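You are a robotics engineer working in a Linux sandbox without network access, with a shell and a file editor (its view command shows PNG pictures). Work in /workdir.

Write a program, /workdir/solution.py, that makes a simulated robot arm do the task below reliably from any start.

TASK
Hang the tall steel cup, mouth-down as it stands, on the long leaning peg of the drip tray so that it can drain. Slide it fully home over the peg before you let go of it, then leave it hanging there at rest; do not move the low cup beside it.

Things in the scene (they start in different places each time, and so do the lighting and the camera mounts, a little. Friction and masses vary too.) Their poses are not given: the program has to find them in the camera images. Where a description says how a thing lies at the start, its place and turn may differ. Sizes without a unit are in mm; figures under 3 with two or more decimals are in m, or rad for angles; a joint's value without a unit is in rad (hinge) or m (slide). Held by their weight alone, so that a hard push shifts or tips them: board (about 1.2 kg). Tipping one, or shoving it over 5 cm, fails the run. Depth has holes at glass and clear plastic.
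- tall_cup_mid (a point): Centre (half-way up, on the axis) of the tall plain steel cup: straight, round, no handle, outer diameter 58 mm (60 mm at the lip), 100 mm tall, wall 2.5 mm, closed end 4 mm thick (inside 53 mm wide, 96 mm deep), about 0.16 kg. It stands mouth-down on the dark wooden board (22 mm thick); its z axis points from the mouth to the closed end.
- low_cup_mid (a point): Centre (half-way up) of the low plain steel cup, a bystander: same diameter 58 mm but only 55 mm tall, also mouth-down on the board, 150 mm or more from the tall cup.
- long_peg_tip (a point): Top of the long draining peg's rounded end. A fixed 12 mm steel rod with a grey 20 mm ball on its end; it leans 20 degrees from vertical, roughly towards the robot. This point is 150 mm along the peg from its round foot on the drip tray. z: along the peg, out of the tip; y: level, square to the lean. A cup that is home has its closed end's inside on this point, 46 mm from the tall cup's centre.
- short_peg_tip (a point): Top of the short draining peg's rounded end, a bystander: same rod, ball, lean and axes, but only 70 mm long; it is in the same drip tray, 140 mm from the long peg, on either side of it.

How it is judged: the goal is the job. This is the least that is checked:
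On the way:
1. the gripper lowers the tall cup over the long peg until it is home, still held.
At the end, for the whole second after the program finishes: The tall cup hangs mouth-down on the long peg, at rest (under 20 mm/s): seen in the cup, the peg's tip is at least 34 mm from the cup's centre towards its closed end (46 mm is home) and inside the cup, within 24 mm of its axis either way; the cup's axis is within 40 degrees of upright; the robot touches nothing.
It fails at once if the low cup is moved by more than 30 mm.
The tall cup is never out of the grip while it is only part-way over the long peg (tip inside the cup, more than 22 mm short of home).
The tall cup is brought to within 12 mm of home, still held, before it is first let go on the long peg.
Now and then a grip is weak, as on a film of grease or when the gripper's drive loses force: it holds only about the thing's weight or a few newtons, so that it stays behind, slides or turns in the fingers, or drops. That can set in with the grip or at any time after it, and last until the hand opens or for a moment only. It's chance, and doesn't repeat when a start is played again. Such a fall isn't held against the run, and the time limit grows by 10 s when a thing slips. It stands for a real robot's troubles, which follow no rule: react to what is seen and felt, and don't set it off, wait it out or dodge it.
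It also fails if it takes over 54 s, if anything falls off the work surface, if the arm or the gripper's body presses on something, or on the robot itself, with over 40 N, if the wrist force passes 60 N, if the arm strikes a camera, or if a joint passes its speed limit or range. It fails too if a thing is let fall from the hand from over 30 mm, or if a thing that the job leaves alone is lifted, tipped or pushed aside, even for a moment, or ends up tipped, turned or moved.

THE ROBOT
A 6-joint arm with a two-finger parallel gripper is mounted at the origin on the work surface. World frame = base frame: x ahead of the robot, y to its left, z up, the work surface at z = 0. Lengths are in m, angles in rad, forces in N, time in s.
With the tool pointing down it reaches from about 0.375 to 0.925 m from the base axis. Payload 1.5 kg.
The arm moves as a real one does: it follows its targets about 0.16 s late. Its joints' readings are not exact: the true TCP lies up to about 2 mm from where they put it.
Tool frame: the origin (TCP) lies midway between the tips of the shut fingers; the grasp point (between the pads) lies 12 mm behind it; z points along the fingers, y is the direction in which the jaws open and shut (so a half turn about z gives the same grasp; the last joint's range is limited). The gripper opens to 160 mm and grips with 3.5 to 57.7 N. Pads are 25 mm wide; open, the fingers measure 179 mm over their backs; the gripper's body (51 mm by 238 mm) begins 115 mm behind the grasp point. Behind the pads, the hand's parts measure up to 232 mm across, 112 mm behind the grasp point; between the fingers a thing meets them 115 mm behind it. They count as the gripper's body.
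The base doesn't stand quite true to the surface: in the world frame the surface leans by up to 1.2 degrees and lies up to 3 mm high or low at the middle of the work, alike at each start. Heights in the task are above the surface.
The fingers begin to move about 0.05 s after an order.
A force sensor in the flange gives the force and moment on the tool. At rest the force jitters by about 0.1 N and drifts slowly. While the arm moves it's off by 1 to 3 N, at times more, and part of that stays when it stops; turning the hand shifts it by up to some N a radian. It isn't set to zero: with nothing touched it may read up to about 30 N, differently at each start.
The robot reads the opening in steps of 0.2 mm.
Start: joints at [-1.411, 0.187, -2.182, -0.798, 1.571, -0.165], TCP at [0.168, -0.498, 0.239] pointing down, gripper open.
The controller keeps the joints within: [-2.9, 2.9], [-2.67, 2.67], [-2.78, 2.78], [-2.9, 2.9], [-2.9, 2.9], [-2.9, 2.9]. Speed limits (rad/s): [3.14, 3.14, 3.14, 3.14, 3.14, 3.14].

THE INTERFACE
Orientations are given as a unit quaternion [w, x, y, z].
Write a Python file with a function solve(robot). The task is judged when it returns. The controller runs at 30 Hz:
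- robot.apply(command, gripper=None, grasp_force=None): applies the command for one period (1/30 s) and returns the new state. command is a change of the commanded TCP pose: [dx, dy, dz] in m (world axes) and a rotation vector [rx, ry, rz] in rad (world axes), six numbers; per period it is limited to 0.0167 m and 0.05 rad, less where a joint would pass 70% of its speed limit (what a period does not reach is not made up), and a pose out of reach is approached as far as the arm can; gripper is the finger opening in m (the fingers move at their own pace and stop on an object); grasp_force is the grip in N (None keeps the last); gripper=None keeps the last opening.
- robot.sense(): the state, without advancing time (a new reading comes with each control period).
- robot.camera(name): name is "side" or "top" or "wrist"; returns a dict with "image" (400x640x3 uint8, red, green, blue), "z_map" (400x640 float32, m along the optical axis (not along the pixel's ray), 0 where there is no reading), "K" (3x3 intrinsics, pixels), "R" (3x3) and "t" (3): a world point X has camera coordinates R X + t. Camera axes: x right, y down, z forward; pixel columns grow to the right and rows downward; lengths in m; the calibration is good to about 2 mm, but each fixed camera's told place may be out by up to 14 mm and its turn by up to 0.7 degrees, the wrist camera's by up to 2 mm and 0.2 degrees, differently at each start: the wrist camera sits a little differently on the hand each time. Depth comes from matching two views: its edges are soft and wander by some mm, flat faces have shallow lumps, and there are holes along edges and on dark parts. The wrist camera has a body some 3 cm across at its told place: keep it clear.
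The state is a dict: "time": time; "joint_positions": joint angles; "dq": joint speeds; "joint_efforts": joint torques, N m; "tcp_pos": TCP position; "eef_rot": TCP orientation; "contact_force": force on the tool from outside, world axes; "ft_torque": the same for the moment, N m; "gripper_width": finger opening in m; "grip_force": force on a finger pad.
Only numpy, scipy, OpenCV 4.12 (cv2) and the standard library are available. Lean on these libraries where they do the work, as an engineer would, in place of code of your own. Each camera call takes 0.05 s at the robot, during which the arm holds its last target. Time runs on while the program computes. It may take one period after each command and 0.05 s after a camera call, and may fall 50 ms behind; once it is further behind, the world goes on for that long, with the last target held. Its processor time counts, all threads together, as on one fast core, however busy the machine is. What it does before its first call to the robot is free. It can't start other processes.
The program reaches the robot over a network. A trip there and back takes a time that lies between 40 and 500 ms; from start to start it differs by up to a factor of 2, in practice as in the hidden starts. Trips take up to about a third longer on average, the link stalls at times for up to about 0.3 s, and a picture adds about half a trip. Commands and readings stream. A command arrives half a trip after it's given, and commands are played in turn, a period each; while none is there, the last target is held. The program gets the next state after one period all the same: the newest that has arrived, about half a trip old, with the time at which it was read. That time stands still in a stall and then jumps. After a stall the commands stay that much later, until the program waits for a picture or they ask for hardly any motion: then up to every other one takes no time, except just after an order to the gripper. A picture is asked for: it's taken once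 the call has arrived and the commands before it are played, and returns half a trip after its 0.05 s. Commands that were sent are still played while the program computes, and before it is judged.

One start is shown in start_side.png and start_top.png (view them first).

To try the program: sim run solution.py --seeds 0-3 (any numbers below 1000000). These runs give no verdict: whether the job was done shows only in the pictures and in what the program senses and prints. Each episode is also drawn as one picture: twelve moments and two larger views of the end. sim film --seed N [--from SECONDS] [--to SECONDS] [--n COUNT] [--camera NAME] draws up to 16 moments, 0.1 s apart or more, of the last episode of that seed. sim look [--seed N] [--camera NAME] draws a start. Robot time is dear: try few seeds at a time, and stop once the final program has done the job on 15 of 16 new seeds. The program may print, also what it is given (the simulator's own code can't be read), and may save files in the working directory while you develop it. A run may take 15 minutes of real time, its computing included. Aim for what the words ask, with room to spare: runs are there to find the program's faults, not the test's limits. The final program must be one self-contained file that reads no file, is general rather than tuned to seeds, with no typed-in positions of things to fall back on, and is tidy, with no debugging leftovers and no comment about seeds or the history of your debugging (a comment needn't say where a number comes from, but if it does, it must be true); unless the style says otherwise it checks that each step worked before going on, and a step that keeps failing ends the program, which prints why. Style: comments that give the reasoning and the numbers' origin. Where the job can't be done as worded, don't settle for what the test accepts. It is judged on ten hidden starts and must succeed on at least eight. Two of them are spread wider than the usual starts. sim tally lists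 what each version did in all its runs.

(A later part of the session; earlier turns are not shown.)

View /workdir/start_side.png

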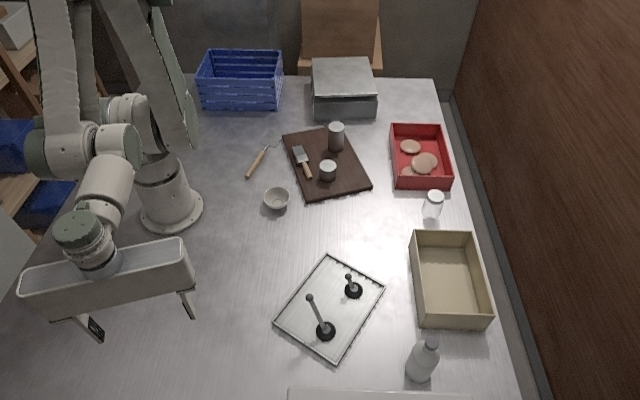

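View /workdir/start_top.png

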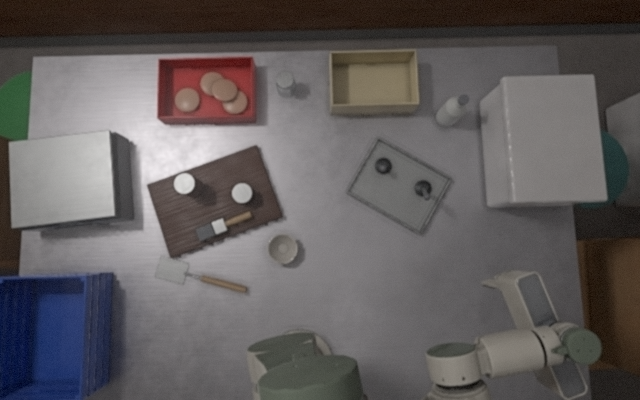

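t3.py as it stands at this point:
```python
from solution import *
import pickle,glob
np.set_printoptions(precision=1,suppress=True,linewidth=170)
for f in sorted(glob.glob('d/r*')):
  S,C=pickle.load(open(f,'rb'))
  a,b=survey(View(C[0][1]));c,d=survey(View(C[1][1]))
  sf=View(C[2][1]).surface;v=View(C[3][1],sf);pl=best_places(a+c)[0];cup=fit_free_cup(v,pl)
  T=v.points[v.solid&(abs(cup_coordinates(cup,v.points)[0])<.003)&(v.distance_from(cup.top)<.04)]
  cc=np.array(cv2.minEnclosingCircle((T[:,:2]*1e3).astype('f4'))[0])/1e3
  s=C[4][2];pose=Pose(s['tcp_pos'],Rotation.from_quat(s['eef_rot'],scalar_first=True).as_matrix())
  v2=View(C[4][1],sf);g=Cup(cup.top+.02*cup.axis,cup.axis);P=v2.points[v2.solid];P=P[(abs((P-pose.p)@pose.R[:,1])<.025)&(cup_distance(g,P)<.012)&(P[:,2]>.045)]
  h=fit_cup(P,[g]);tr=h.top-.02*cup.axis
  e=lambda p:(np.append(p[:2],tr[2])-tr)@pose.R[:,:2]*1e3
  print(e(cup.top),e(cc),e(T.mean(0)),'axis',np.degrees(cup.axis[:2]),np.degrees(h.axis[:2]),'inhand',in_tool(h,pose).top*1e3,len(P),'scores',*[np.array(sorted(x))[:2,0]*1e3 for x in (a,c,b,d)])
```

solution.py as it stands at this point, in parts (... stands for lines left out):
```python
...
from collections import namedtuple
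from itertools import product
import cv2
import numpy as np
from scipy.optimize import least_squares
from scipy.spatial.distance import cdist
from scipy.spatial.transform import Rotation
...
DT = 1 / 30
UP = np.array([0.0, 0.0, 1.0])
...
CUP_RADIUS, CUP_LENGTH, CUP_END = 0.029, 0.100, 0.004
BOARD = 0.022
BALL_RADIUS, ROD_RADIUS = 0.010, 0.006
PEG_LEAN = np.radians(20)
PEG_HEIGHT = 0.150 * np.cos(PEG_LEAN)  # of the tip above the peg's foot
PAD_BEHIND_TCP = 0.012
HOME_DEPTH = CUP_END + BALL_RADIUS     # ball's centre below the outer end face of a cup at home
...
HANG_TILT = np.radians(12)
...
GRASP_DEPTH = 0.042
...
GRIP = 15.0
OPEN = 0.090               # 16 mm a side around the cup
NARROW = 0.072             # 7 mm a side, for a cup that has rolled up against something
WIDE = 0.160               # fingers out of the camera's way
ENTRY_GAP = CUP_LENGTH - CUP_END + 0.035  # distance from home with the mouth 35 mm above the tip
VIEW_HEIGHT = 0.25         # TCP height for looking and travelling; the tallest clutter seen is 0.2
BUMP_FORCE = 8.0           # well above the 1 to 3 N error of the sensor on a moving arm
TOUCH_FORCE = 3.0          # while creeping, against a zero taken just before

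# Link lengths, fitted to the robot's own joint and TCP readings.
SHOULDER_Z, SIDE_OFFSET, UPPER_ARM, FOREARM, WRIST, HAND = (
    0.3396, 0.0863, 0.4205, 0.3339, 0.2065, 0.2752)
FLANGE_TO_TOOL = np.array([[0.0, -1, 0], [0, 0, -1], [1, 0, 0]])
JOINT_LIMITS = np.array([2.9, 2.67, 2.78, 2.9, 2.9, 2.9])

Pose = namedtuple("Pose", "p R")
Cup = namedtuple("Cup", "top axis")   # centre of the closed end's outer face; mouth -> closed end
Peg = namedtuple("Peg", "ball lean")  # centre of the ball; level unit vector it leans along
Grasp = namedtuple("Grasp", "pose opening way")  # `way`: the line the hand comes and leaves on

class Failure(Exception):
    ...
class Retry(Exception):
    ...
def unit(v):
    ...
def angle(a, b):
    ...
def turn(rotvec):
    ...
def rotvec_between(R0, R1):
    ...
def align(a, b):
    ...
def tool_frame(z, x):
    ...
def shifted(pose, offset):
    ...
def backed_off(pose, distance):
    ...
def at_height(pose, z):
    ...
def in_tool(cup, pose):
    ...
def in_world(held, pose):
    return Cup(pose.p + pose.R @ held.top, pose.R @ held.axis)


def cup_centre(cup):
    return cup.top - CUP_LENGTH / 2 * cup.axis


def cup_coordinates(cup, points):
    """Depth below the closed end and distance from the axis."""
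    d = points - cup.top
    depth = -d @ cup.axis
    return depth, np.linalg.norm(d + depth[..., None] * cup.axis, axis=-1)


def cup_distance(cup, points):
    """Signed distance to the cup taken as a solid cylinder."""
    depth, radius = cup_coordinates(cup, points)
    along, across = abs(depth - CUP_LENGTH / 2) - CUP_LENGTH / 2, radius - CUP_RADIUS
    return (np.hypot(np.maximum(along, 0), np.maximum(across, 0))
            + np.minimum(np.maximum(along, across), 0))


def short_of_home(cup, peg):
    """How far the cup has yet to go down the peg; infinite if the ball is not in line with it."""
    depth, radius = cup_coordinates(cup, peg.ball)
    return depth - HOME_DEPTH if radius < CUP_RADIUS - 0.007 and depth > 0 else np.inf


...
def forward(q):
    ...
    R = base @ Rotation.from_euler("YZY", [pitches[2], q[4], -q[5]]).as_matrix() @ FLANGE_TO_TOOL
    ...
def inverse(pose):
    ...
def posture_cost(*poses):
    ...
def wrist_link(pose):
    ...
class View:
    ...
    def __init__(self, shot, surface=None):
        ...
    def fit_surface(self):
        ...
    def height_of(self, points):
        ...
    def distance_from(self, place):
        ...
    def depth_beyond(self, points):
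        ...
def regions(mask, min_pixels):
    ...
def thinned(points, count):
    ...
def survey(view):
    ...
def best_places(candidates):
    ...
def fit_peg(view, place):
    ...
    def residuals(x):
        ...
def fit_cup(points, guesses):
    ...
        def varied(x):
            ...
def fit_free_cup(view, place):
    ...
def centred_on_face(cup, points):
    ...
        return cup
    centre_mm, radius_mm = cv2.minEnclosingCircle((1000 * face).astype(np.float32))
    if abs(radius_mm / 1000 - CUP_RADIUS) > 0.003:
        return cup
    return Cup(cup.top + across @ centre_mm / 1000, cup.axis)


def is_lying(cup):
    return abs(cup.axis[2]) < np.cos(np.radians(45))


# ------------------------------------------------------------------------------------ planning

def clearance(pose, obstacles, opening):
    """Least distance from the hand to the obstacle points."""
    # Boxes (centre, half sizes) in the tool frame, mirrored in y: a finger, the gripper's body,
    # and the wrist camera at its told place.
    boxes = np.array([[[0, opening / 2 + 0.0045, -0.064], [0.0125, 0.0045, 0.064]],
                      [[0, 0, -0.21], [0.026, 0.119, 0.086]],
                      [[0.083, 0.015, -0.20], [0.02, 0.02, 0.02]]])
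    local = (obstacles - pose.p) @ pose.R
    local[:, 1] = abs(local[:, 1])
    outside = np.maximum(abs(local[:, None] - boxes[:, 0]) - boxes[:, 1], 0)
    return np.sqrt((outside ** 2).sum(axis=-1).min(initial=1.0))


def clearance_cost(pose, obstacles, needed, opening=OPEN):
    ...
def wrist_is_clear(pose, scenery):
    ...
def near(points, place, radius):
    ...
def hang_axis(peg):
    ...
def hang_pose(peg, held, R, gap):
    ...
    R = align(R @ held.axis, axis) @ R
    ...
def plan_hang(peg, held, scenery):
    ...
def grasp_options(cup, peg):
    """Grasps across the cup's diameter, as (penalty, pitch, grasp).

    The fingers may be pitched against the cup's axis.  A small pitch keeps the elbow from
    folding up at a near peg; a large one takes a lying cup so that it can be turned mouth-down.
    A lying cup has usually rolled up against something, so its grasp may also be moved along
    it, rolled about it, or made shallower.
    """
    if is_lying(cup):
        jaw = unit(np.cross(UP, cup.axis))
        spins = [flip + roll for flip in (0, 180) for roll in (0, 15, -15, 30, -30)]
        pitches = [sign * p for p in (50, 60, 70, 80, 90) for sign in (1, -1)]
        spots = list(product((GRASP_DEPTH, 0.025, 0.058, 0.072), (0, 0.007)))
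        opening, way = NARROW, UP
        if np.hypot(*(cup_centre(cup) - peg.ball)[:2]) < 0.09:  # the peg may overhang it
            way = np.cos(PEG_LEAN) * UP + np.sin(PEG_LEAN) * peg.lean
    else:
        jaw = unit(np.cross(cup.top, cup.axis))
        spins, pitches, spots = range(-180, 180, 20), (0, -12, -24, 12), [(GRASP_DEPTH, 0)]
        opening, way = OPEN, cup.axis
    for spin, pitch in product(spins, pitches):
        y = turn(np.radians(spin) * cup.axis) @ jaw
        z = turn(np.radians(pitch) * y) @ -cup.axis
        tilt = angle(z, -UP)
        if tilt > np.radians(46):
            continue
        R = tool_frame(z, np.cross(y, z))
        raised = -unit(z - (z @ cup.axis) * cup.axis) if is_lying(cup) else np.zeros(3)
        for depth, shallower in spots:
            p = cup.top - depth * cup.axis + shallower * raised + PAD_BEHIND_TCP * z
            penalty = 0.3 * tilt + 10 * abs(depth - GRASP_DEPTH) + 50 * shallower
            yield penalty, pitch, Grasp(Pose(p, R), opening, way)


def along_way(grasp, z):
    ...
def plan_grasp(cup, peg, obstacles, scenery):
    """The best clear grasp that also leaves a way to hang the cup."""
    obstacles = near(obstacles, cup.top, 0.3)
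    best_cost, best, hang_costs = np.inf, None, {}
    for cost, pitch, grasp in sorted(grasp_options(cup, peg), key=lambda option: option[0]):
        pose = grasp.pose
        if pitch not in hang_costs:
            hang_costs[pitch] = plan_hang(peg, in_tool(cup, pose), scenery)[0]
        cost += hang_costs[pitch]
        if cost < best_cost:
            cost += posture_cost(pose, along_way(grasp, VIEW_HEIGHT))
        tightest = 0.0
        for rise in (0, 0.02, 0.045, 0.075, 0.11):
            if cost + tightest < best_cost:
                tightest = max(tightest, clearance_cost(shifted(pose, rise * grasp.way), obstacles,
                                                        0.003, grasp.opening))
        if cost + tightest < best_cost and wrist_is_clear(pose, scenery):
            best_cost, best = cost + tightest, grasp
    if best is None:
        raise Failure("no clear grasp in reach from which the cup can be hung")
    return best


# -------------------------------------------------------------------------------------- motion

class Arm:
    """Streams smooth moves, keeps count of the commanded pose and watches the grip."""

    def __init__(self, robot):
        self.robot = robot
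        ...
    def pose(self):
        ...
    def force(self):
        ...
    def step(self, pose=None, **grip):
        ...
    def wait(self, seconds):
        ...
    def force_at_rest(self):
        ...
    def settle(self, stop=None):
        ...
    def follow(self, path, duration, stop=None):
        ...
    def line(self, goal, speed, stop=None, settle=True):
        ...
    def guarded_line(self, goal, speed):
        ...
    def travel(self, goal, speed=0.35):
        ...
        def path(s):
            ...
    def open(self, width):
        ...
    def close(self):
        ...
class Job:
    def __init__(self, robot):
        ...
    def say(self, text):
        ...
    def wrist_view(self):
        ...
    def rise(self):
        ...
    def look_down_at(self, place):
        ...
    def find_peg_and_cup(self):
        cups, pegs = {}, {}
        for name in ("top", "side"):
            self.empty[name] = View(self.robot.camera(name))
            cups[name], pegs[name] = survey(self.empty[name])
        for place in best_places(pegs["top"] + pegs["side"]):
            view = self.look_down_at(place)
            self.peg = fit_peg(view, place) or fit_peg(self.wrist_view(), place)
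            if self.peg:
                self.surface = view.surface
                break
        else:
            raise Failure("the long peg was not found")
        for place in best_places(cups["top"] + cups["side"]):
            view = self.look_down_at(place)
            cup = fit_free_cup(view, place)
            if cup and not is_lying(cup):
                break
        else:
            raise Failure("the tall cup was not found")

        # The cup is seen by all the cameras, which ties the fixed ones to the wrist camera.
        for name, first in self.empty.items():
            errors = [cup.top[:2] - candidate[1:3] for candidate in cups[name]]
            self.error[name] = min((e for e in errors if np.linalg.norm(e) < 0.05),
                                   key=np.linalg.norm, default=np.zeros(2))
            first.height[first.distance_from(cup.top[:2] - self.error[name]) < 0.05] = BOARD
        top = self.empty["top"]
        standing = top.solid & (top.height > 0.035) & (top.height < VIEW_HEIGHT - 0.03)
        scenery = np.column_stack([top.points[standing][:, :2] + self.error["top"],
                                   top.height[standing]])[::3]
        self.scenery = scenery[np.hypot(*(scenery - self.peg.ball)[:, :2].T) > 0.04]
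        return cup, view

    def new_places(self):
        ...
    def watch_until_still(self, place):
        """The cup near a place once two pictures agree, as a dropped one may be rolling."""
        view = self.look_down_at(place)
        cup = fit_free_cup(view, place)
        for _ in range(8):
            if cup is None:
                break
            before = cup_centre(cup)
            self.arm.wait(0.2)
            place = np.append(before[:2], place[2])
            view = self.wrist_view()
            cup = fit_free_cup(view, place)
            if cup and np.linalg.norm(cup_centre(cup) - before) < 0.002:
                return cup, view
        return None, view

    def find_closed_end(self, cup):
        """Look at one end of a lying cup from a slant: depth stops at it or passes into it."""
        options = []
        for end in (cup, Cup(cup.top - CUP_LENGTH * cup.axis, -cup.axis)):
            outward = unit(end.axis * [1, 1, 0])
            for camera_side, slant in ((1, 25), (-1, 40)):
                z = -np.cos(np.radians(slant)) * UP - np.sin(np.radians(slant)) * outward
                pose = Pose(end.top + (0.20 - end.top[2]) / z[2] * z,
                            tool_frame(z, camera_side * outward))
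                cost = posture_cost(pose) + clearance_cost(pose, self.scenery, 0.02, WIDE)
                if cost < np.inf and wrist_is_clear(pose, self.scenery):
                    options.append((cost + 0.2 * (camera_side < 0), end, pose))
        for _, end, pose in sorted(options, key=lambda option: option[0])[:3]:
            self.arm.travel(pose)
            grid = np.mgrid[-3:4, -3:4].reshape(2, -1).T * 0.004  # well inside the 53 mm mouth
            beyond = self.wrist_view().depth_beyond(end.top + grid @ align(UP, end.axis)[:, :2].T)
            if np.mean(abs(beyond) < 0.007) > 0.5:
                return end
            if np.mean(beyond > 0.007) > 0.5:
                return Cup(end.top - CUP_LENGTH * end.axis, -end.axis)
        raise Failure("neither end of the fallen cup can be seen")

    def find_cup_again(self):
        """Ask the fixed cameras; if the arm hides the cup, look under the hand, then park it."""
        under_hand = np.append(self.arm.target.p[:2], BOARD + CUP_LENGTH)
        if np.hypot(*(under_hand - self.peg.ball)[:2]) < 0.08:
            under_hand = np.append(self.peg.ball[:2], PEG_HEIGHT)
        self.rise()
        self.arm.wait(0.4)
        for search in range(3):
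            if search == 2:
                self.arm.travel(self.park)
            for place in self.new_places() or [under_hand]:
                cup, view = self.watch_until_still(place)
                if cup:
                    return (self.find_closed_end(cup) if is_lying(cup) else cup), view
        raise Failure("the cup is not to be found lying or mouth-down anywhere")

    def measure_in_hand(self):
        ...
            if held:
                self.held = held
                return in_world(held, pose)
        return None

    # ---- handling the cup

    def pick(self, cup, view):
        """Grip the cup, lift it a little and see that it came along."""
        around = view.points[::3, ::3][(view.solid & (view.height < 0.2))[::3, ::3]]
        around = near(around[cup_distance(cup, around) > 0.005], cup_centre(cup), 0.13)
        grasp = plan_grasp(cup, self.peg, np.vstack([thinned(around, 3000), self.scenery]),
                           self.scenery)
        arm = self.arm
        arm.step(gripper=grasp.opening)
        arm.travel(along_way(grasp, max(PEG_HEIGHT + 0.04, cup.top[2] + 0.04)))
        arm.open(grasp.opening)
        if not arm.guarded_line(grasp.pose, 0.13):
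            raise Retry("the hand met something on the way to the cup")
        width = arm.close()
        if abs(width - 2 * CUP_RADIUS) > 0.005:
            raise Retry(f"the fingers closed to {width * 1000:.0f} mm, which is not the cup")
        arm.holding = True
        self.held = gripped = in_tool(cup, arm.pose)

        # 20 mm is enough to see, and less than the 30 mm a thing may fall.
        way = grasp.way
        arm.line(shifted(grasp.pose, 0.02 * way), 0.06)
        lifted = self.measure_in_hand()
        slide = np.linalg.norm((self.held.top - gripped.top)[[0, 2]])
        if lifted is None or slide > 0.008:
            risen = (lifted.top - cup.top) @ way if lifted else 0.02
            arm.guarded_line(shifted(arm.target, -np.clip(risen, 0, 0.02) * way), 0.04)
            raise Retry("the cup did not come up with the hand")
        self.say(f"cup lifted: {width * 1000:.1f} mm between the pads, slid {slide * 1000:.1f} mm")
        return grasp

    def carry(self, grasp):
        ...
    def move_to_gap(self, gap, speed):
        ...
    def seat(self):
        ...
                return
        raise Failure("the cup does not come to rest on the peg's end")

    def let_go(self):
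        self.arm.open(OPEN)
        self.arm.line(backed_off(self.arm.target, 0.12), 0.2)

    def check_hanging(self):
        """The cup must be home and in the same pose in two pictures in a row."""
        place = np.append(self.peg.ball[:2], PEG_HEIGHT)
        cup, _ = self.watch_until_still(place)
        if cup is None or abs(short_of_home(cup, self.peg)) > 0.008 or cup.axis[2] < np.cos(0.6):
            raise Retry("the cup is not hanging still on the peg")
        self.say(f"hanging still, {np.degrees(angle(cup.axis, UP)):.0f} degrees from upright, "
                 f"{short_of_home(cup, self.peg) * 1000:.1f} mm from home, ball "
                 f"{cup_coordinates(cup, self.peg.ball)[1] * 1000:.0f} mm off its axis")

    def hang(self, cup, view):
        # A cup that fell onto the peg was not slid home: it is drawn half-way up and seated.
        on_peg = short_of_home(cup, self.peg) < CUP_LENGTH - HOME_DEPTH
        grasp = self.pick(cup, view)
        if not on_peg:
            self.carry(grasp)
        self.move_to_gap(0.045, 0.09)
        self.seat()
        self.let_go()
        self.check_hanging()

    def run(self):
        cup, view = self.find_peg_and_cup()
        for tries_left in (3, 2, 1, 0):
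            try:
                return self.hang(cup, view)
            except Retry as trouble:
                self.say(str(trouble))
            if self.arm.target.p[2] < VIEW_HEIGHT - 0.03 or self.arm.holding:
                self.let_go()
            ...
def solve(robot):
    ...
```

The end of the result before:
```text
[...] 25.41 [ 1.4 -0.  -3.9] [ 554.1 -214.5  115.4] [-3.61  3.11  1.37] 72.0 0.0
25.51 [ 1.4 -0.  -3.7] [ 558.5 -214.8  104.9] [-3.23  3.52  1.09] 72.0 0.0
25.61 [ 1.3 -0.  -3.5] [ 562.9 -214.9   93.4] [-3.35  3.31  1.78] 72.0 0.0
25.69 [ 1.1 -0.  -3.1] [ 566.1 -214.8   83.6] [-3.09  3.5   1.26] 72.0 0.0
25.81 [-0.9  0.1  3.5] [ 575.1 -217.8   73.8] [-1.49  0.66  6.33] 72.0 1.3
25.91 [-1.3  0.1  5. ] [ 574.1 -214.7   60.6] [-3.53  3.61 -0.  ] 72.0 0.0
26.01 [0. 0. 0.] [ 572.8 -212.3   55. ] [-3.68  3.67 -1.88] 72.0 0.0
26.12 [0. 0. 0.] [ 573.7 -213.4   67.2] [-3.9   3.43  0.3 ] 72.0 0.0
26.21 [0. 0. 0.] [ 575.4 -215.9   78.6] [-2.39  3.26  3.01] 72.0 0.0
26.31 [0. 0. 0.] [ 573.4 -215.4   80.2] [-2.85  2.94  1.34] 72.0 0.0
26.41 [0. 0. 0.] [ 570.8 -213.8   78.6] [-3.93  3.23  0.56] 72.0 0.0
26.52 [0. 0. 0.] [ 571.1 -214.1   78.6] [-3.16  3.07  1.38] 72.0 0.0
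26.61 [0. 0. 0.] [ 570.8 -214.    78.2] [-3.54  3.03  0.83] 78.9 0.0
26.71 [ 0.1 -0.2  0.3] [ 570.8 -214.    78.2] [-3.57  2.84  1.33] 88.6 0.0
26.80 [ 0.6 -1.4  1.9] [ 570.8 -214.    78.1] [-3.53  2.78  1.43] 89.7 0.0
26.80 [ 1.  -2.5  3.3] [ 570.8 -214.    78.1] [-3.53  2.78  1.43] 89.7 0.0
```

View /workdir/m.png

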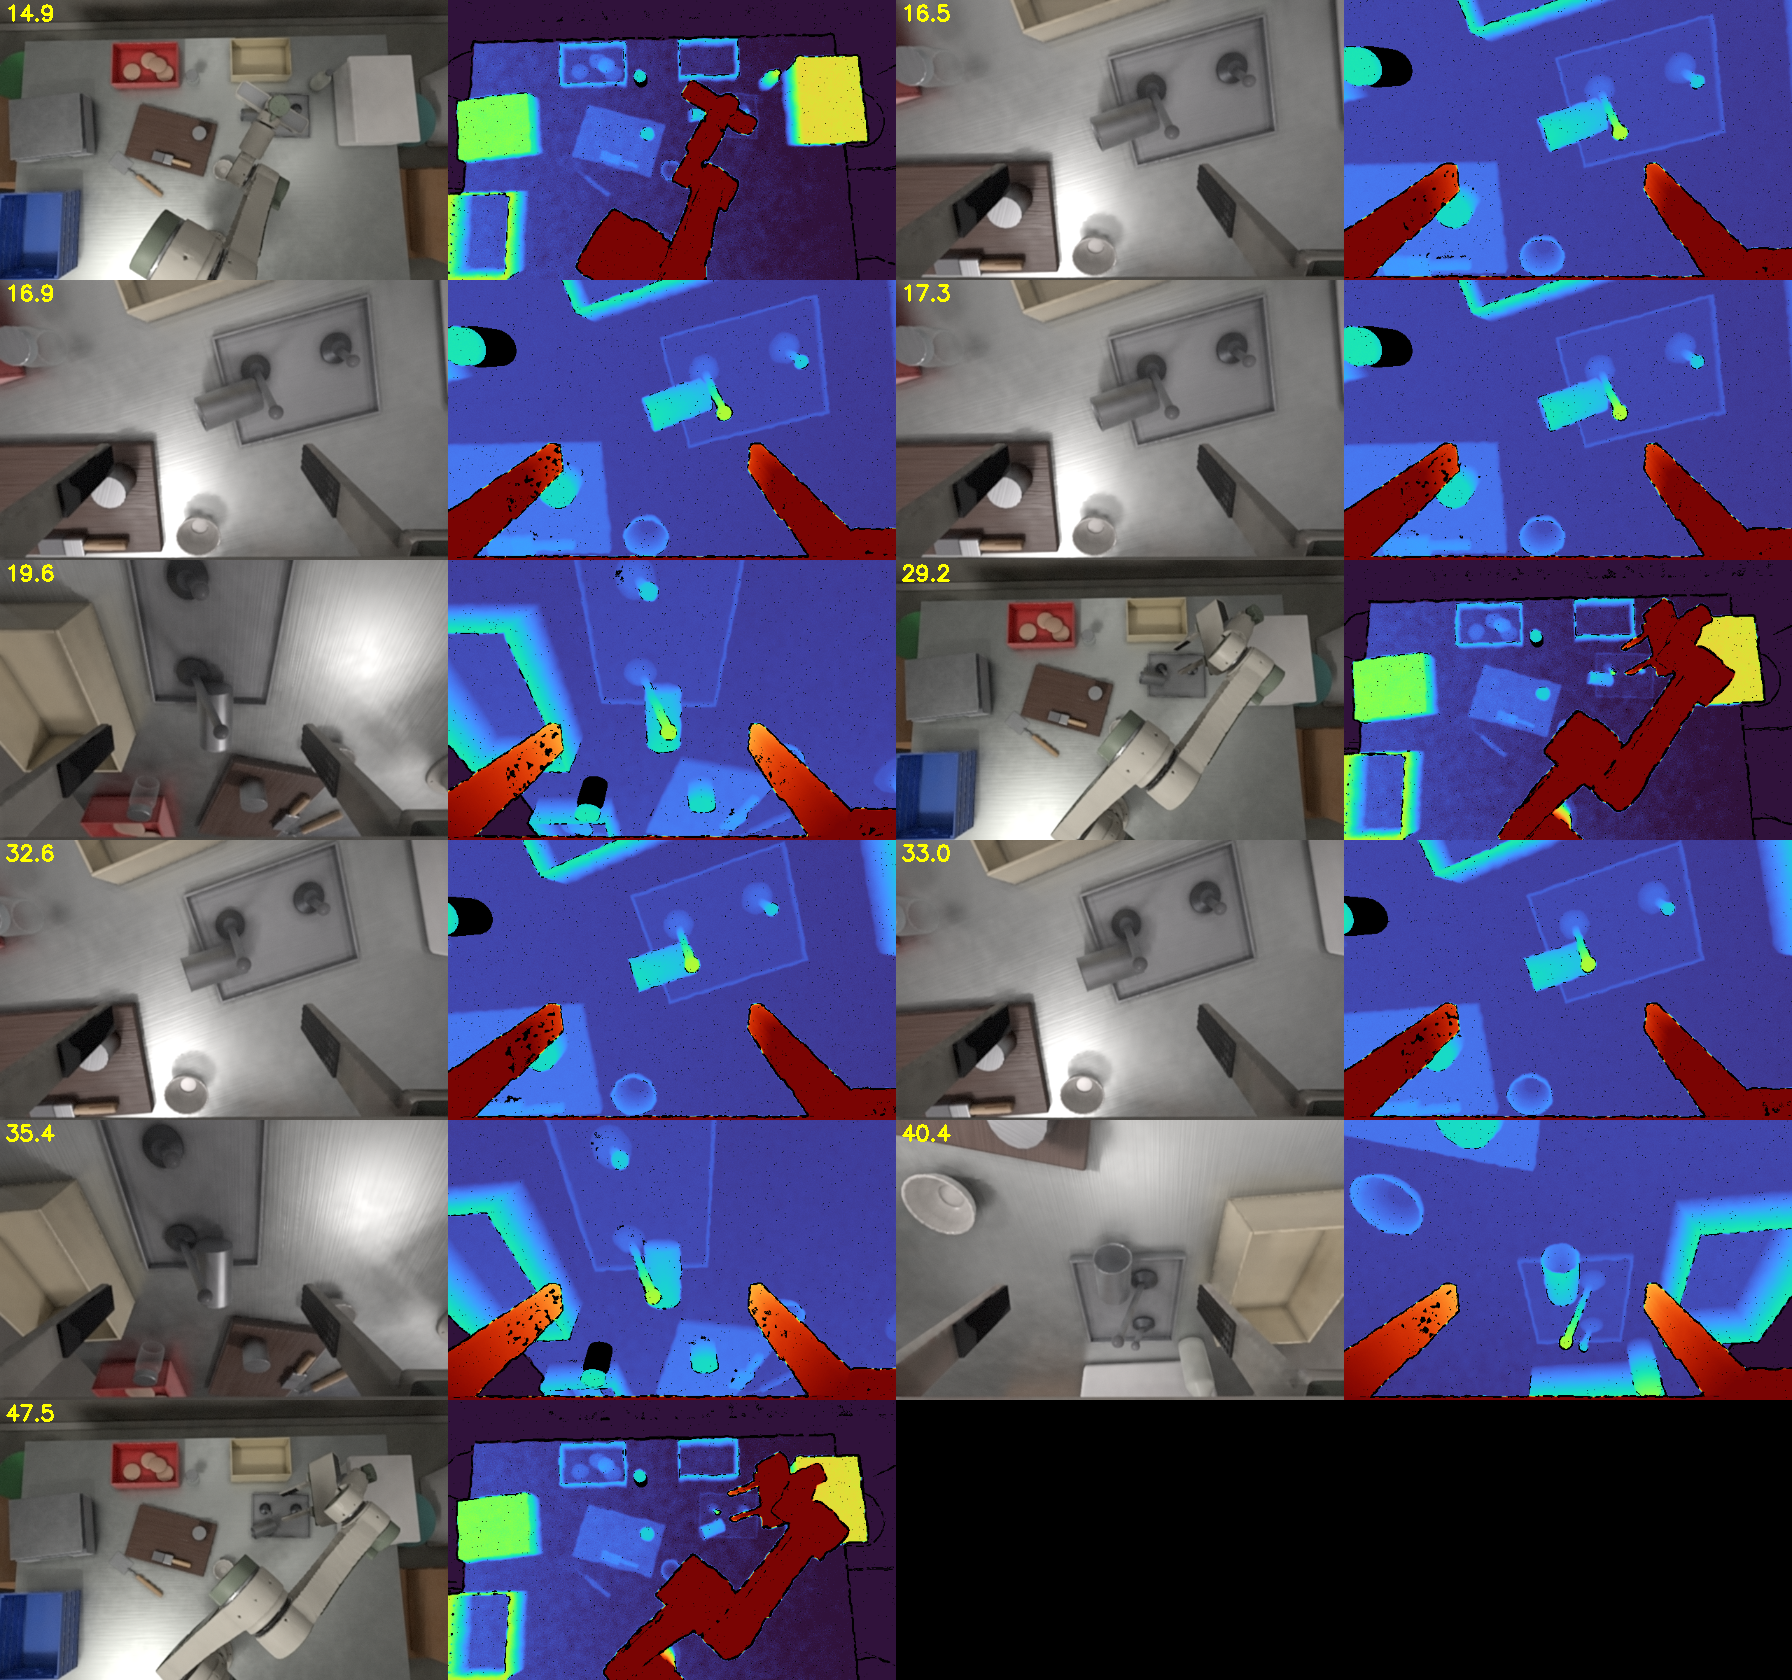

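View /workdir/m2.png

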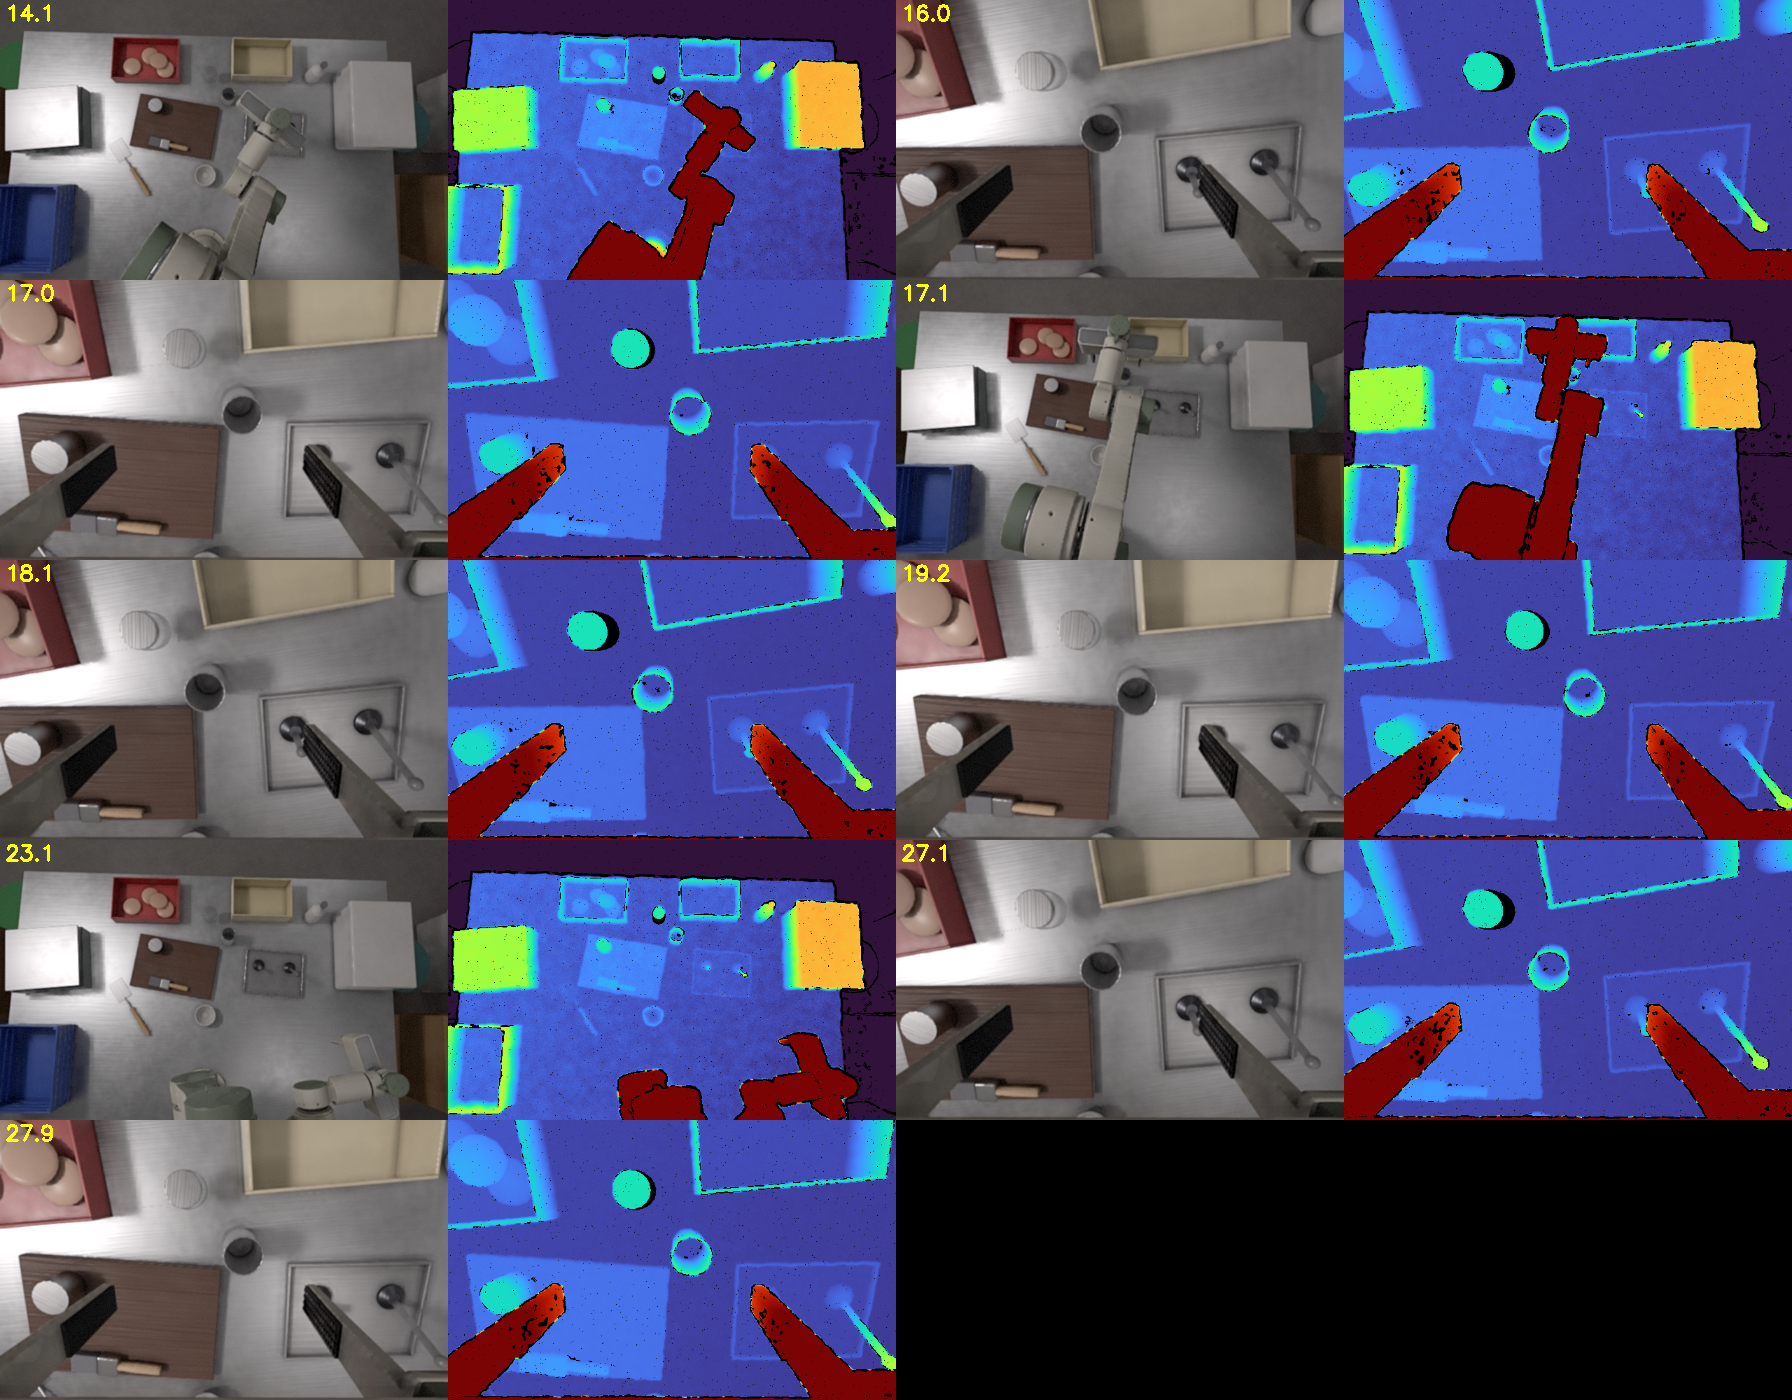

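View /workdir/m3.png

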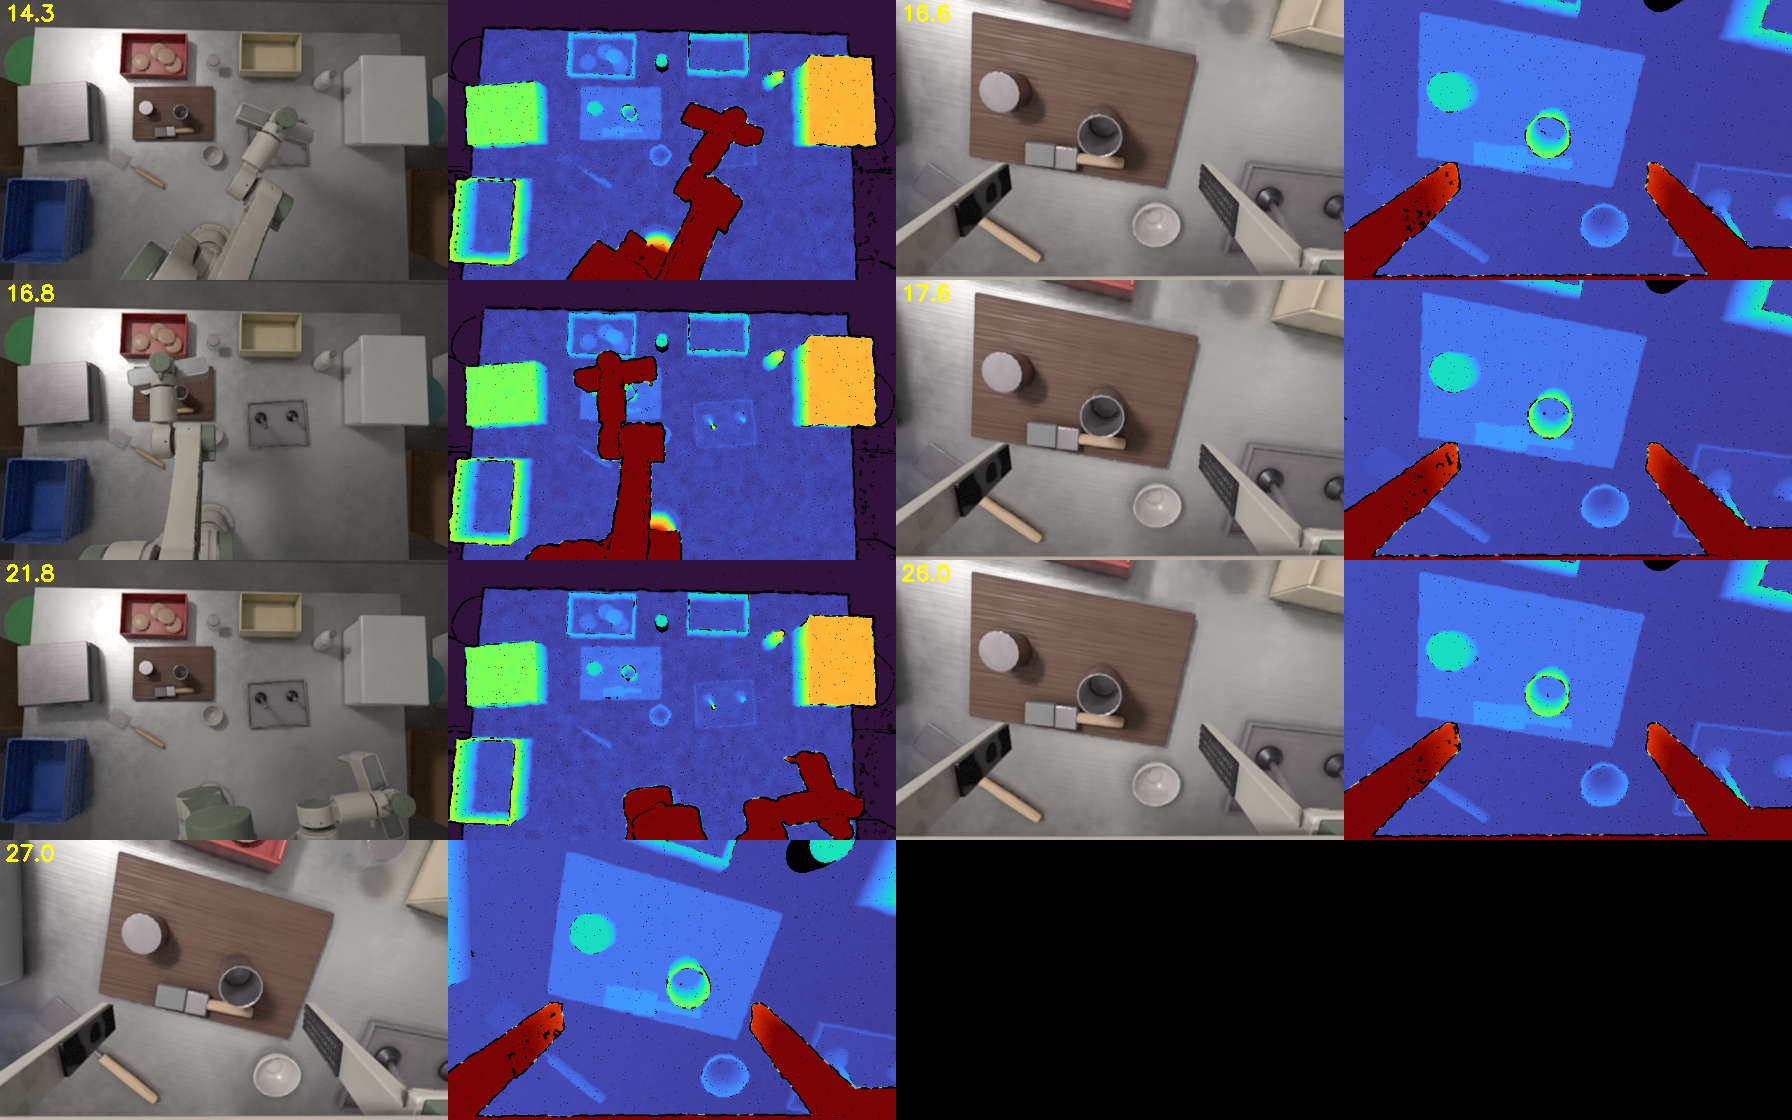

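```bash
cd /workdir; cat > ed.py <<'E'
s=open('solution.py').read()
def rep(a,b):
    global s
    assert s.count(a)==1,(s.count(a),a)
    s=s.replace(a,b)
def between(a,b,new):
    global s
    i=s.index(a);j=s.index(b,i);s=s[:i]+new+s[j:]
def save(): open('solution.py','w').write(s)
E
python3 - <<'E'
exec(open('ed.py').read())
between("def is_lying(cup)","# ------------------------------------------------------------------------------------ planning",'''def fit_upturned_cup(view, place):
    """A cup standing mouth-up near `place`: a ring of its size, 0.1 m up, with nothing inside."""
    seen = view.depth > 0
    close = seen & (view.distance_from(place) < 0.07) & (view.height < BOARD + CUP_LENGTH + 0.01)
    for support in (BOARD, 0.0):
        # The thin rim is smeared downwards in the depth picture: take its top 15 mm.
        rim = view.points[close & (abs(view.height - support - CUP_LENGTH + 0.005) < 0.01)]
        if len(rim) < 60:
            continue
        fit = least_squares(lambda c: np.hypot(*(rim[:, :2] - c).T) - CUP_RADIUS + 0.001,
                            rim[:, :2].mean(axis=0), loss="soft_l1", f_scale=0.002)
        mouth = np.append(fit.x, 0)
        mouth[2] = support + CUP_LENGTH - view.height_of(mouth)
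        if np.median(abs(fit.fun)) < 0.0025 and view.depth_beyond(mouth[None])[0] > 0.03:
            return Cup(mouth - CUP_LENGTH * UP, -UP)
    return None


def bare_spots(view):
    """Places in a fixed camera's view with 0.1 m of bare table all round."""
    bare = (view.depth > 0) & (abs(cv2.blur(view.height, (3, 3))) < 0.008)
    room = cv2.distanceTransform(cv2.medianBlur(bare.astype(np.uint8), 3), cv2.DIST_L2, 3)
    roomy = room * view.depth / view.K[0, 0] > 0.1
    return view.points[::12, ::12][roomy[::12, ::12]]


''')
rep('''def cup_coordinates(''','''def reversed_cup(cup):
    return Cup(cup.top - CUP_LENGTH * cup.axis, -cup.axis)


def is_lying(cup):
    return abs(cup.axis[2]) < 0.7


def is_upturned(cup):
    return cup.axis[2] <= -0.7


def cup_coordinates(''')
rep('''def short_of_home(''','''def peg_axis(peg):
    return np.cos(PEG_LEAN) * UP + np.sin(PEG_LEAN) * peg.lean


def peg_outline(peg):
    """Points on a tube as wide as the ball: depth shows too little of so thin a thing."""
    around = np.linspace(0, 2 * np.pi, 8, endpoint=False)
    ring = np.column_stack([np.cos(around), np.sin(around)]) @ align(UP, peg_axis(peg))[:, :2].T
    spine = peg.ball - np.outer(np.arange(-BALL_RADIUS, 0.12, 0.007), peg_axis(peg))
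    return (spine[:, None] + BALL_RADIUS * ring).reshape(-1, 3)


def short_of_home(''')
rep("way = np.cos(PEG_LEAN) * UP + np.sin(PEG_LEAN) * peg.lean\n    else:","way = peg_axis(peg)\n    else:")
rep("opening / 2 + 0.0045, -0.064], [0.0125, 0.0045, 0.064]","opening / 2 + 0.005, -0.064], [0.0125, 0.005, 0.064]")
rep('''        opening, way = OPEN, cup.axis
''','''        opening, way = OPEN, cup.axis
        if is_upturned(cup):  # 44 degrees off vertical now, 46 the other way once it is laid down
            pitches, spots, way = (136, -136), [(CUP_LENGTH - GRASP_DEPTH, 0)], UP
''')
rep("hang_costs[pitch] = plan_hang(peg, in_tool(cup, pose), scenery)[0]","""hang_costs[pitch] = (0 if is_upturned(cup)
                                 else plan_hang(peg, in_tool(cup, pose), scenery)[0])""")
rep('''        for rise in (0, 0.02, 0.045, 0.075, 0.11):
            if cost + tightest < best_cost:
                tightest = max(tightest, clearance_cost(shifted(pose, rise * grasp.way), obstacles,
                                                        0.003, grasp.opening))''','''        for rise in np.arange(0, 0.14, 0.02):
            if cost + tightest < best_cost:  # the arm tracks less closely while it is moving
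                tightest = max(tightest, clearance_cost(shifted(pose, rise * grasp.way), obstacles,
                                                        0.005 if rise else 0.003, grasp.opening))''')
rep('''# -------------------------------------------------------------------------------------- motion''','''def plan_laying(held, start, spots, scenery):
    """The pose, at one of the bare spots, that puts the held cup on its side."""
    on_side = align(held.axis, np.array([np.sign(held.axis[0]), 0.0, 0.0]))
    options = []
    for spot in sorted(spots, key=lambda p: np.linalg.norm(p - start.p))[:40:2]:
        for heading in np.radians(np.arange(-180, 180, 45)):
            R = tool_frame(-UP, turn(heading * UP) @ spot) @ on_side
            pose = Pose(spot + (CUP_RADIUS + 0.003) * UP - R @ cup_centre(held), R)
            # It is then taken from its other end, with the hand leaning the other way.
            regrasp = Pose(pose.p, R @ on_side.T @ on_side.T)
            cost = posture_cost(pose, regrasp, at_height(pose, VIEW_HEIGHT))
            if cost < np.inf:
                options.append((cost + 0.5 * abs(inverse(pose) - inverse(start)).max(),
                                pose, regrasp))
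    for _, *poses in sorted(options, key=lambda option: option[0]):
        if all(clearance(p, scenery, OPEN) > 0.02 and wrist_is_clear(p, scenery) for p in poses):
            return poses[0]
    raise Failure("no bare place in reach to lay the upturned cup down")


# -------------------------------------------------------------------------------------- motion''')
rep('''        cup = fit_free_cup(view, place)
        for _ in range(8):''','''        cup = fit_free_cup(view, place) or fit_upturned_cup(view, place)
        for _ in range(8):''')
rep('''            cup = fit_free_cup(view, place)
            if cup and np.linalg''','''            cup = fit_free_cup(view, place) or fit_upturned_cup(view, place)
            if cup and np.linalg''')
between("        options = []\n        for end in (cup,","        for _, end, pose in sorted",'''        options, now = [], inverse(self.arm.target)
        obstacles = np.vstack([self.scenery, peg_outline(self.peg)])
        for end, (camera_side, slant) in product((cup, reversed_cup(cup)), ((1, 25), (-1, 45))):
            outward = unit(end.axis * [1, 1, 0])
            z = -np.cos(np.radians(slant)) * UP - np.sin(np.radians(slant)) * outward
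            pose = Pose(end.top + (0.20 - end.top[2]) / z[2] * z,
                        tool_frame(z, camera_side * outward))
            cost = posture_cost(pose) + clearance_cost(pose, obstacles, 0.02, WIDE)
            if cost < np.inf and wrist_is_clear(pose, self.scenery):
                sight = np.linspace(end.top, pose.p + pose.R @ CAMERA, 40)
                hidden = cdist(sight, obstacles).min() < 0.012
                options.append((cost + 2 * hidden + 0.5 * abs(inverse(pose) - now).max(),
                                end, pose))
''')
rep("return Cup(end.top - CUP_LENGTH * end.axis, -end.axis)\n        raise","return reversed_cup(end)\n        raise")
rep("[[0.083, 0.015, -0.20], [0.02, 0.02, 0.02]]","[CAMERA, [0.02, 0.02, 0.02]]")
rep("    # and the wrist camera at its told place.","    # and the wrist camera.")
rep("JOINT_LIMITS = np","CAMERA = np.array([0.083, 0.015, -0.200])  # the wrist camera's told place, in the tool frame\nJOINT_LIMITS = np")
rep("the cup is not to be found lying or mouth-down anywhere","the cup is not to be found")
between("    def pick(self","        grasp = plan_grasp",'''    def grip(self, cup, view):
        """Close on the cup; the width between the pads tells whether it is there."""
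        around = view.points[::3, ::3][(view.solid & (view.height < 0.2))[::3, ::3]]
        around = np.vstack([thinned(near(around, cup_centre(cup), 0.13), 3000),
                            peg_outline(self.peg)])
        around = around[cup_distance(cup, around) > 0.005]
''')
rep('''np.vstack([thinned(around, 3000), self.scenery]),
                           self.scenery)''','''np.vstack([around, self.scenery]), self.scenery)''')
between("        self.held = gripped =","    def carry",'''        self.held = in_tool(cup, arm.pose)
        return grasp

    def try_lift(self, cup, grasp):
        """Lift by 20 mm, enough to see and less than a thing may fall; set it down if it slips."""
        arm, gripped = self.arm, self.held
        arm.line(shifted(grasp.pose, 0.02 * grasp.way), 0.06)
        lifted = self.measure_in_hand()
        slide = np.linalg.norm((self.held.top - gripped.top)[[0, 2]])
        if lifted is None or slide > 0.008:
            risen = (lifted.top - cup.top) @ grasp.way if lifted else 0.02
            arm.guarded_line(shifted(arm.target, -np.clip(risen, 0, 0.02) * grasp.way), 0.04)
            raise Retry("the cup did not come up with the hand")
        self.say(f"cup lifted, {slide * 1000:.1f} mm from where it should be in the hand")

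    def lay_on_side(self, cup, view):
        """No one grasp can turn a mouth-up cup right over, so it is first laid down."""
        self.say("the cup stands mouth-up: laying it on its side")
        arm = self.arm
        grasp = self.grip(cup, view)
        spots = bare_spots(self.empty["top"])
        spots[:, :2] += self.error["top"]
        spots[:, 2] -= view.height_of(spots)
        pose = plan_laying(self.held, grasp.pose, spots, self.scenery)
        arm.line(along_way(grasp, VIEW_HEIGHT - 0.03), 0.25, settle=False)
        arm.travel(at_height(pose, VIEW_HEIGHT - 0.03))
        arm.guarded_line(pose, 0.15)
        laid = in_world(self.held, arm.pose)
        self.let_go()
        cup, view = self.watch_until_still(np.append(cup_centre(laid)[:2], 2 * CUP_RADIUS))
        if cup is None or not is_lying(cup) or abs(cup.axis @ laid.axis) < 0.7:
            raise Retry("the cup did not stay as it was laid")
        return (cup if cup.axis @ laid.axis > 0 else reversed_cup(cup)), view

''')
between("    def check_hanging","        self.say(f\"hanging still",'''    def check_hanging(self, released):
        """The cup must be home, and in the same place in two pictures in a row."""
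        cup = released
        for picture in range(8):
            view, before = self.wrist_view(), cup
            points = view.points[::2, ::2][view.solid[::2, ::2]]
            cup = fit_cup(points[cup_distance(before, points) < 0.012], [before])
            if cup is None or abs(short_of_home(cup, self.peg)) > 0.008 or cup.axis[2] < 0.82:
                raise Retry("the cup is not hanging on the peg")  # 0.82: 35 degrees from upright
            if picture and np.linalg.norm(cup_centre(cup) - cup_centre(before)) < 0.002:
                break
            self.arm.wait(0.2)
        else:
            raise Failure("the cup does not come to rest")
''')
between("    def hang(self","    def run(",'''    def hang(self, cup, view):
        if is_upturned(cup):
            cup, view = self.lay_on_side(cup, view)
        grasp = self.grip(cup, view)
        self.try_lift(cup, grasp)
        # A cup that fell onto the peg was not slid home: it is drawn half-way up and seated.
        if short_of_home(cup, self.peg) > CUP_LENGTH - HOME_DEPTH:
            self.carry(grasp)
        self.move_to_gap(0.045, 0.09)
        self.seat()
        released = in_world(self.held, self.arm.pose)
        self.let_go()
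        self.check_hanging(released)

''')
save()
E
cat > t6.py <<'E'
from solution import *
import pickle,glob,time
np.set_printoptions(precision=4,suppress=True,linewidth=170)
for f,pl in (('214740458',None),('214740008',None)):
  S,C=pickle.load(open('d/r%s.pkl'%f,'rb'))
  v=View(C[2][1]);sf=v.surface;peg=fit_peg(v,C[2][2]['tcp_pos']);top=View(C[0][1])
  sc=top.points[top.solid&(top.height>.035)&(top.height<.22)][::3]
  for n,c,s in C[5:]:
    if n=='wrist':
      v=View(c,sf);p=np.append(s['tcp_pos'][:2],.09);cup=fit_upturned_cup(v,p);print(p,cup,fit_free_cup(v,p))
      if cup:good=cup
  t=time.time();sp=bare_spots(top);sc=sc[np.hypot(*(sc-np.array([*C[3][2]['tcp_pos']]))[:,:2].T)>.06]
  g=plan_grasp(good,peg,sc,sc);h=in_tool(good,g.pose);P=plan_laying(h,g.pose,sp,sc);print(len(sp),g,P,in_world(h,P),inverse(g.pose),inverse(P),time.time()-t,sep='\n')
E
OMP_NUM_THREADS=1 python3 t6.py; python3 t3.py | cut -c1-100
```

```text
[ 0.6633 -0.1103  0.09  ] Cup(top=array([ 0.6677, -0.0957,  0.0018]), axis=array([-0., -0., -1.])) None
[ 0.6716 -0.0575  0.09  ] Cup(top=array([ 0.6677, -0.0952,  0.0018]), axis=array([-0., -0., -1.])) None
[ 0.6618 -0.1103  0.09  ] Cup(top=array([ 0.6676, -0.0958,  0.0018]), axis=array([-0., -0., -1.])) None
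[ 0.6735 -0.0601  0.09  ] Cup(top=array([ 0.6677, -0.0954,  0.0018]), axis=array([-0., -0., -1.])) None
[ 0.6597 -0.11    0.09  ] Cup(top=array([ 0.6674, -0.0957,  0.0018]), axis=array([-0., -0., -1.])) None
[ 0.6732 -0.0563  0.09  ] Cup(top=array([ 0.6677, -0.0953,  0.0018]), axis=array([-0., -0., -1.])) None
126
Grasp(pose=Pose(p=array([ 0.6604, -0.0914,  0.0512]), R=array([[ 0.6344, -0.4714, -0.6126],
       [-0.3391, -0.8819,  0.3274],
       [-0.6947,  0.    , -0.7193]])), opening=0.09, way=array([0., 0., 1.]))
Pose(p=array([ 0.2633, -0.3928,  0.0271]), R=array([[-0.5765, -0.5579, -0.597 ],
       [-0.3875,  0.8299, -0.4013],
       [ 0.7193, -0.    , -0.6947]]))
Cup(top=array([ 0.2223, -0.4203,  0.0354]), axis=array([-0.8299, -0.5579, -0.    ]))
[-0.3174  1.1473 -0.7942  0.3897  1.691   0.1254]
[-0.7528  0.91   -2.3158 -1.4269  0.794   1.8906]
0.04259324073791504
[0.5637 0.1167 0.09  ] Cup(top=array([0.5637, 0.1318, 0.026 ]), axis=array([-0., -0., -1.])) None
[0.5639 0.12   0.09  ] Cup(top=array([0.5634, 0.1317, 0.026 ]), axis=array([-0., -0., -1.])) None
[0.5621 0.1157 0.09  ] Cup(top=array([0.5635, 0.132 , 0.026 ]), axis=array([-0., -0., -1.])) None
[0.5652 0.1686 0.09  ] Cup(top=array([0.5636, 0.1319, 0.026 ]), axis=array([-0., -0., -1.])) None
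125
Grasp(pose=Pose(p=array([0.5555, 0.13  , 0.0754]), R=array([[ 0.7004,  0.2279, -0.6764],
       [ 0.1639, -0.9737, -0.1583],
       [-0.6947, -0.    , -0.7193]])), opening=0.09, way=array([0., 0., 1.]))
Pose(p=array([0.1825, 0.3297, 0.027 ]), R=array([[ 0.6083, -0.4828,  0.63  ],
       [-0.3354, -0.8758, -0.3473],
       [ 0.7193,  0.    , -0.6947]]))
Cup(top=array([0.2257, 0.3058, 0.0353]), axis=array([ 0.8758, -0.4828,  0.    ]))
[ 0.1164  0.9005 -1.2558  0.1792  1.492  -0.0818]
[ 1.3451  0.9485 -2.5729 -1.6736  0.807   1.9608]
0.05361652374267578
[1.8 2.6] [1.8 2.6] [2.  2.6] axis [-0.  -0.4] [ 0.  -0.6] inhand [  1.7  -1.2 -55.3] 10699 scores [
[ 1.2 -2.1] [ 1.3 -2.1] [ 2.3 -1.9] axis [ 0.1 -0.8] [ 0.2 -0.5] inhand [ -7.2   0.8 -54.6] 12322 sc
[1.3 0.1] [1.4 0. ] [3.  0.6] axis [-0.1 -0.1] [-0.  -0.3] inhand [ -8.2   1.  -53.9] 12581 scores [
[ 1.2 -3. ] [ 1.4 -2.9] [ 2.5 -3.5] axis [-0.3 -0.6] [ 0.  -0.4] inhand [ -8.8   1.  -53.7] 12419 sc
[ 1.6 -0.3] [ 1.6 -0.3] [ 2.3 -0.3] axis [ 0.1 -0.7] [-0.1 -0.4] inhand [-12.7   0.4 -51.9] 12434 sc
[0.6 2.9] [0.6 2.9] [1.9 2.6] axis [ 0.1 -0.5] [ 0.1 -0.6] inhand [-11.6   0.6 -53.2] 12649 scores [
[ 1.8 -2. ] [ 1.8 -2. ] [ 2.2 -1.7] axis [ 0.2 -0.3] [-0.1 -0.4] inhand [ -3.    1.2 -55.4] 10554 sc
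[ 1.4 -3.8] [ 1.6 -3.8] [ 2.3 -3.2] axis [-0.1 -0.5] [-0.1 -0.1] inhand [ -0.7  -0.1 -55.1] 10562 sc
[1.1 0.6] [1.1 0.7] [2.5 0.2] axis [-0.1 -0.6] [-0.1 -0.6] inhand [ -8.4  -0.8 -54.3] 12621 scores [
[ 0.9 -2. ] [ 0.9 -2.1] [ 1.7 -1.3] axis [ 0.4 -0.7] [-0.  -0.3] inhand [ -1.1  -0.7 -55. ] 10597 sc
[2.1 0.4] [1.8 0.4] [3.  0.5] axis [ 0.  -0.3] [-0.  -0.4] inhand [-11.9   1.3 -53.2] 12343 scores [
[1.8 2.6] [1.8 2.6] [2.  2.6] axis [-0.  -0.4] [ 0.  -0.6] inhand [  1.7  -1.2 -55.3] 10699 scores [
[ 1.2 -2.1] [ 1.3 -2.1] [ 2.3 -2. ] axis [ 0.1 -0.8] [ 0.  -0.5] inhand [ -7.3   0.8 -54.5] 12183 sc
[ 0.8 -0.9] [ 0.8 -0.9] [ 1.7 -0.8] axis [-0.  -0.7] [ 0.1 -0.6] inhand [-11.4   0.5 -53.3] 12594 sc
[1.4 0.1] [1.5 0. ] [3.1 0.6] axis [-0.1 -0.1] [-0.  -0.4] inhand [ -8.4   1.1 -53.8] 12565 scores [
[ 0.6 -0. ] [ 0.6 -0.1] [1.6 0. ] axis [-0.  -0.7] [ 0.1 -0.6] inhand [ -9.2   0.5 -53.3] 12449 scor
[ 1.5 -1. ] [ 1.6 -1.1] [ 3.2 -0.5] axis [-0.1 -0.1] [-0.  -0.2] inhand [ -0.7   0.4 -55.2] 10601 sc
[ 1.1 -0.4] [ 1.2 -0.4] [ 2.2 -0.2] axis [ 0.1 -0.8] [ 0.1 -0.4] inhand [ -9.5   0.7 -53.7] 11704 sc
[2.4 1.1] [2.3 1.1] [2.6 1.1] axis [-0.  -0.4] [-0.1 -0.5] inhand [ -1.3  -1.4 -50.4] 9973 scores [
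```

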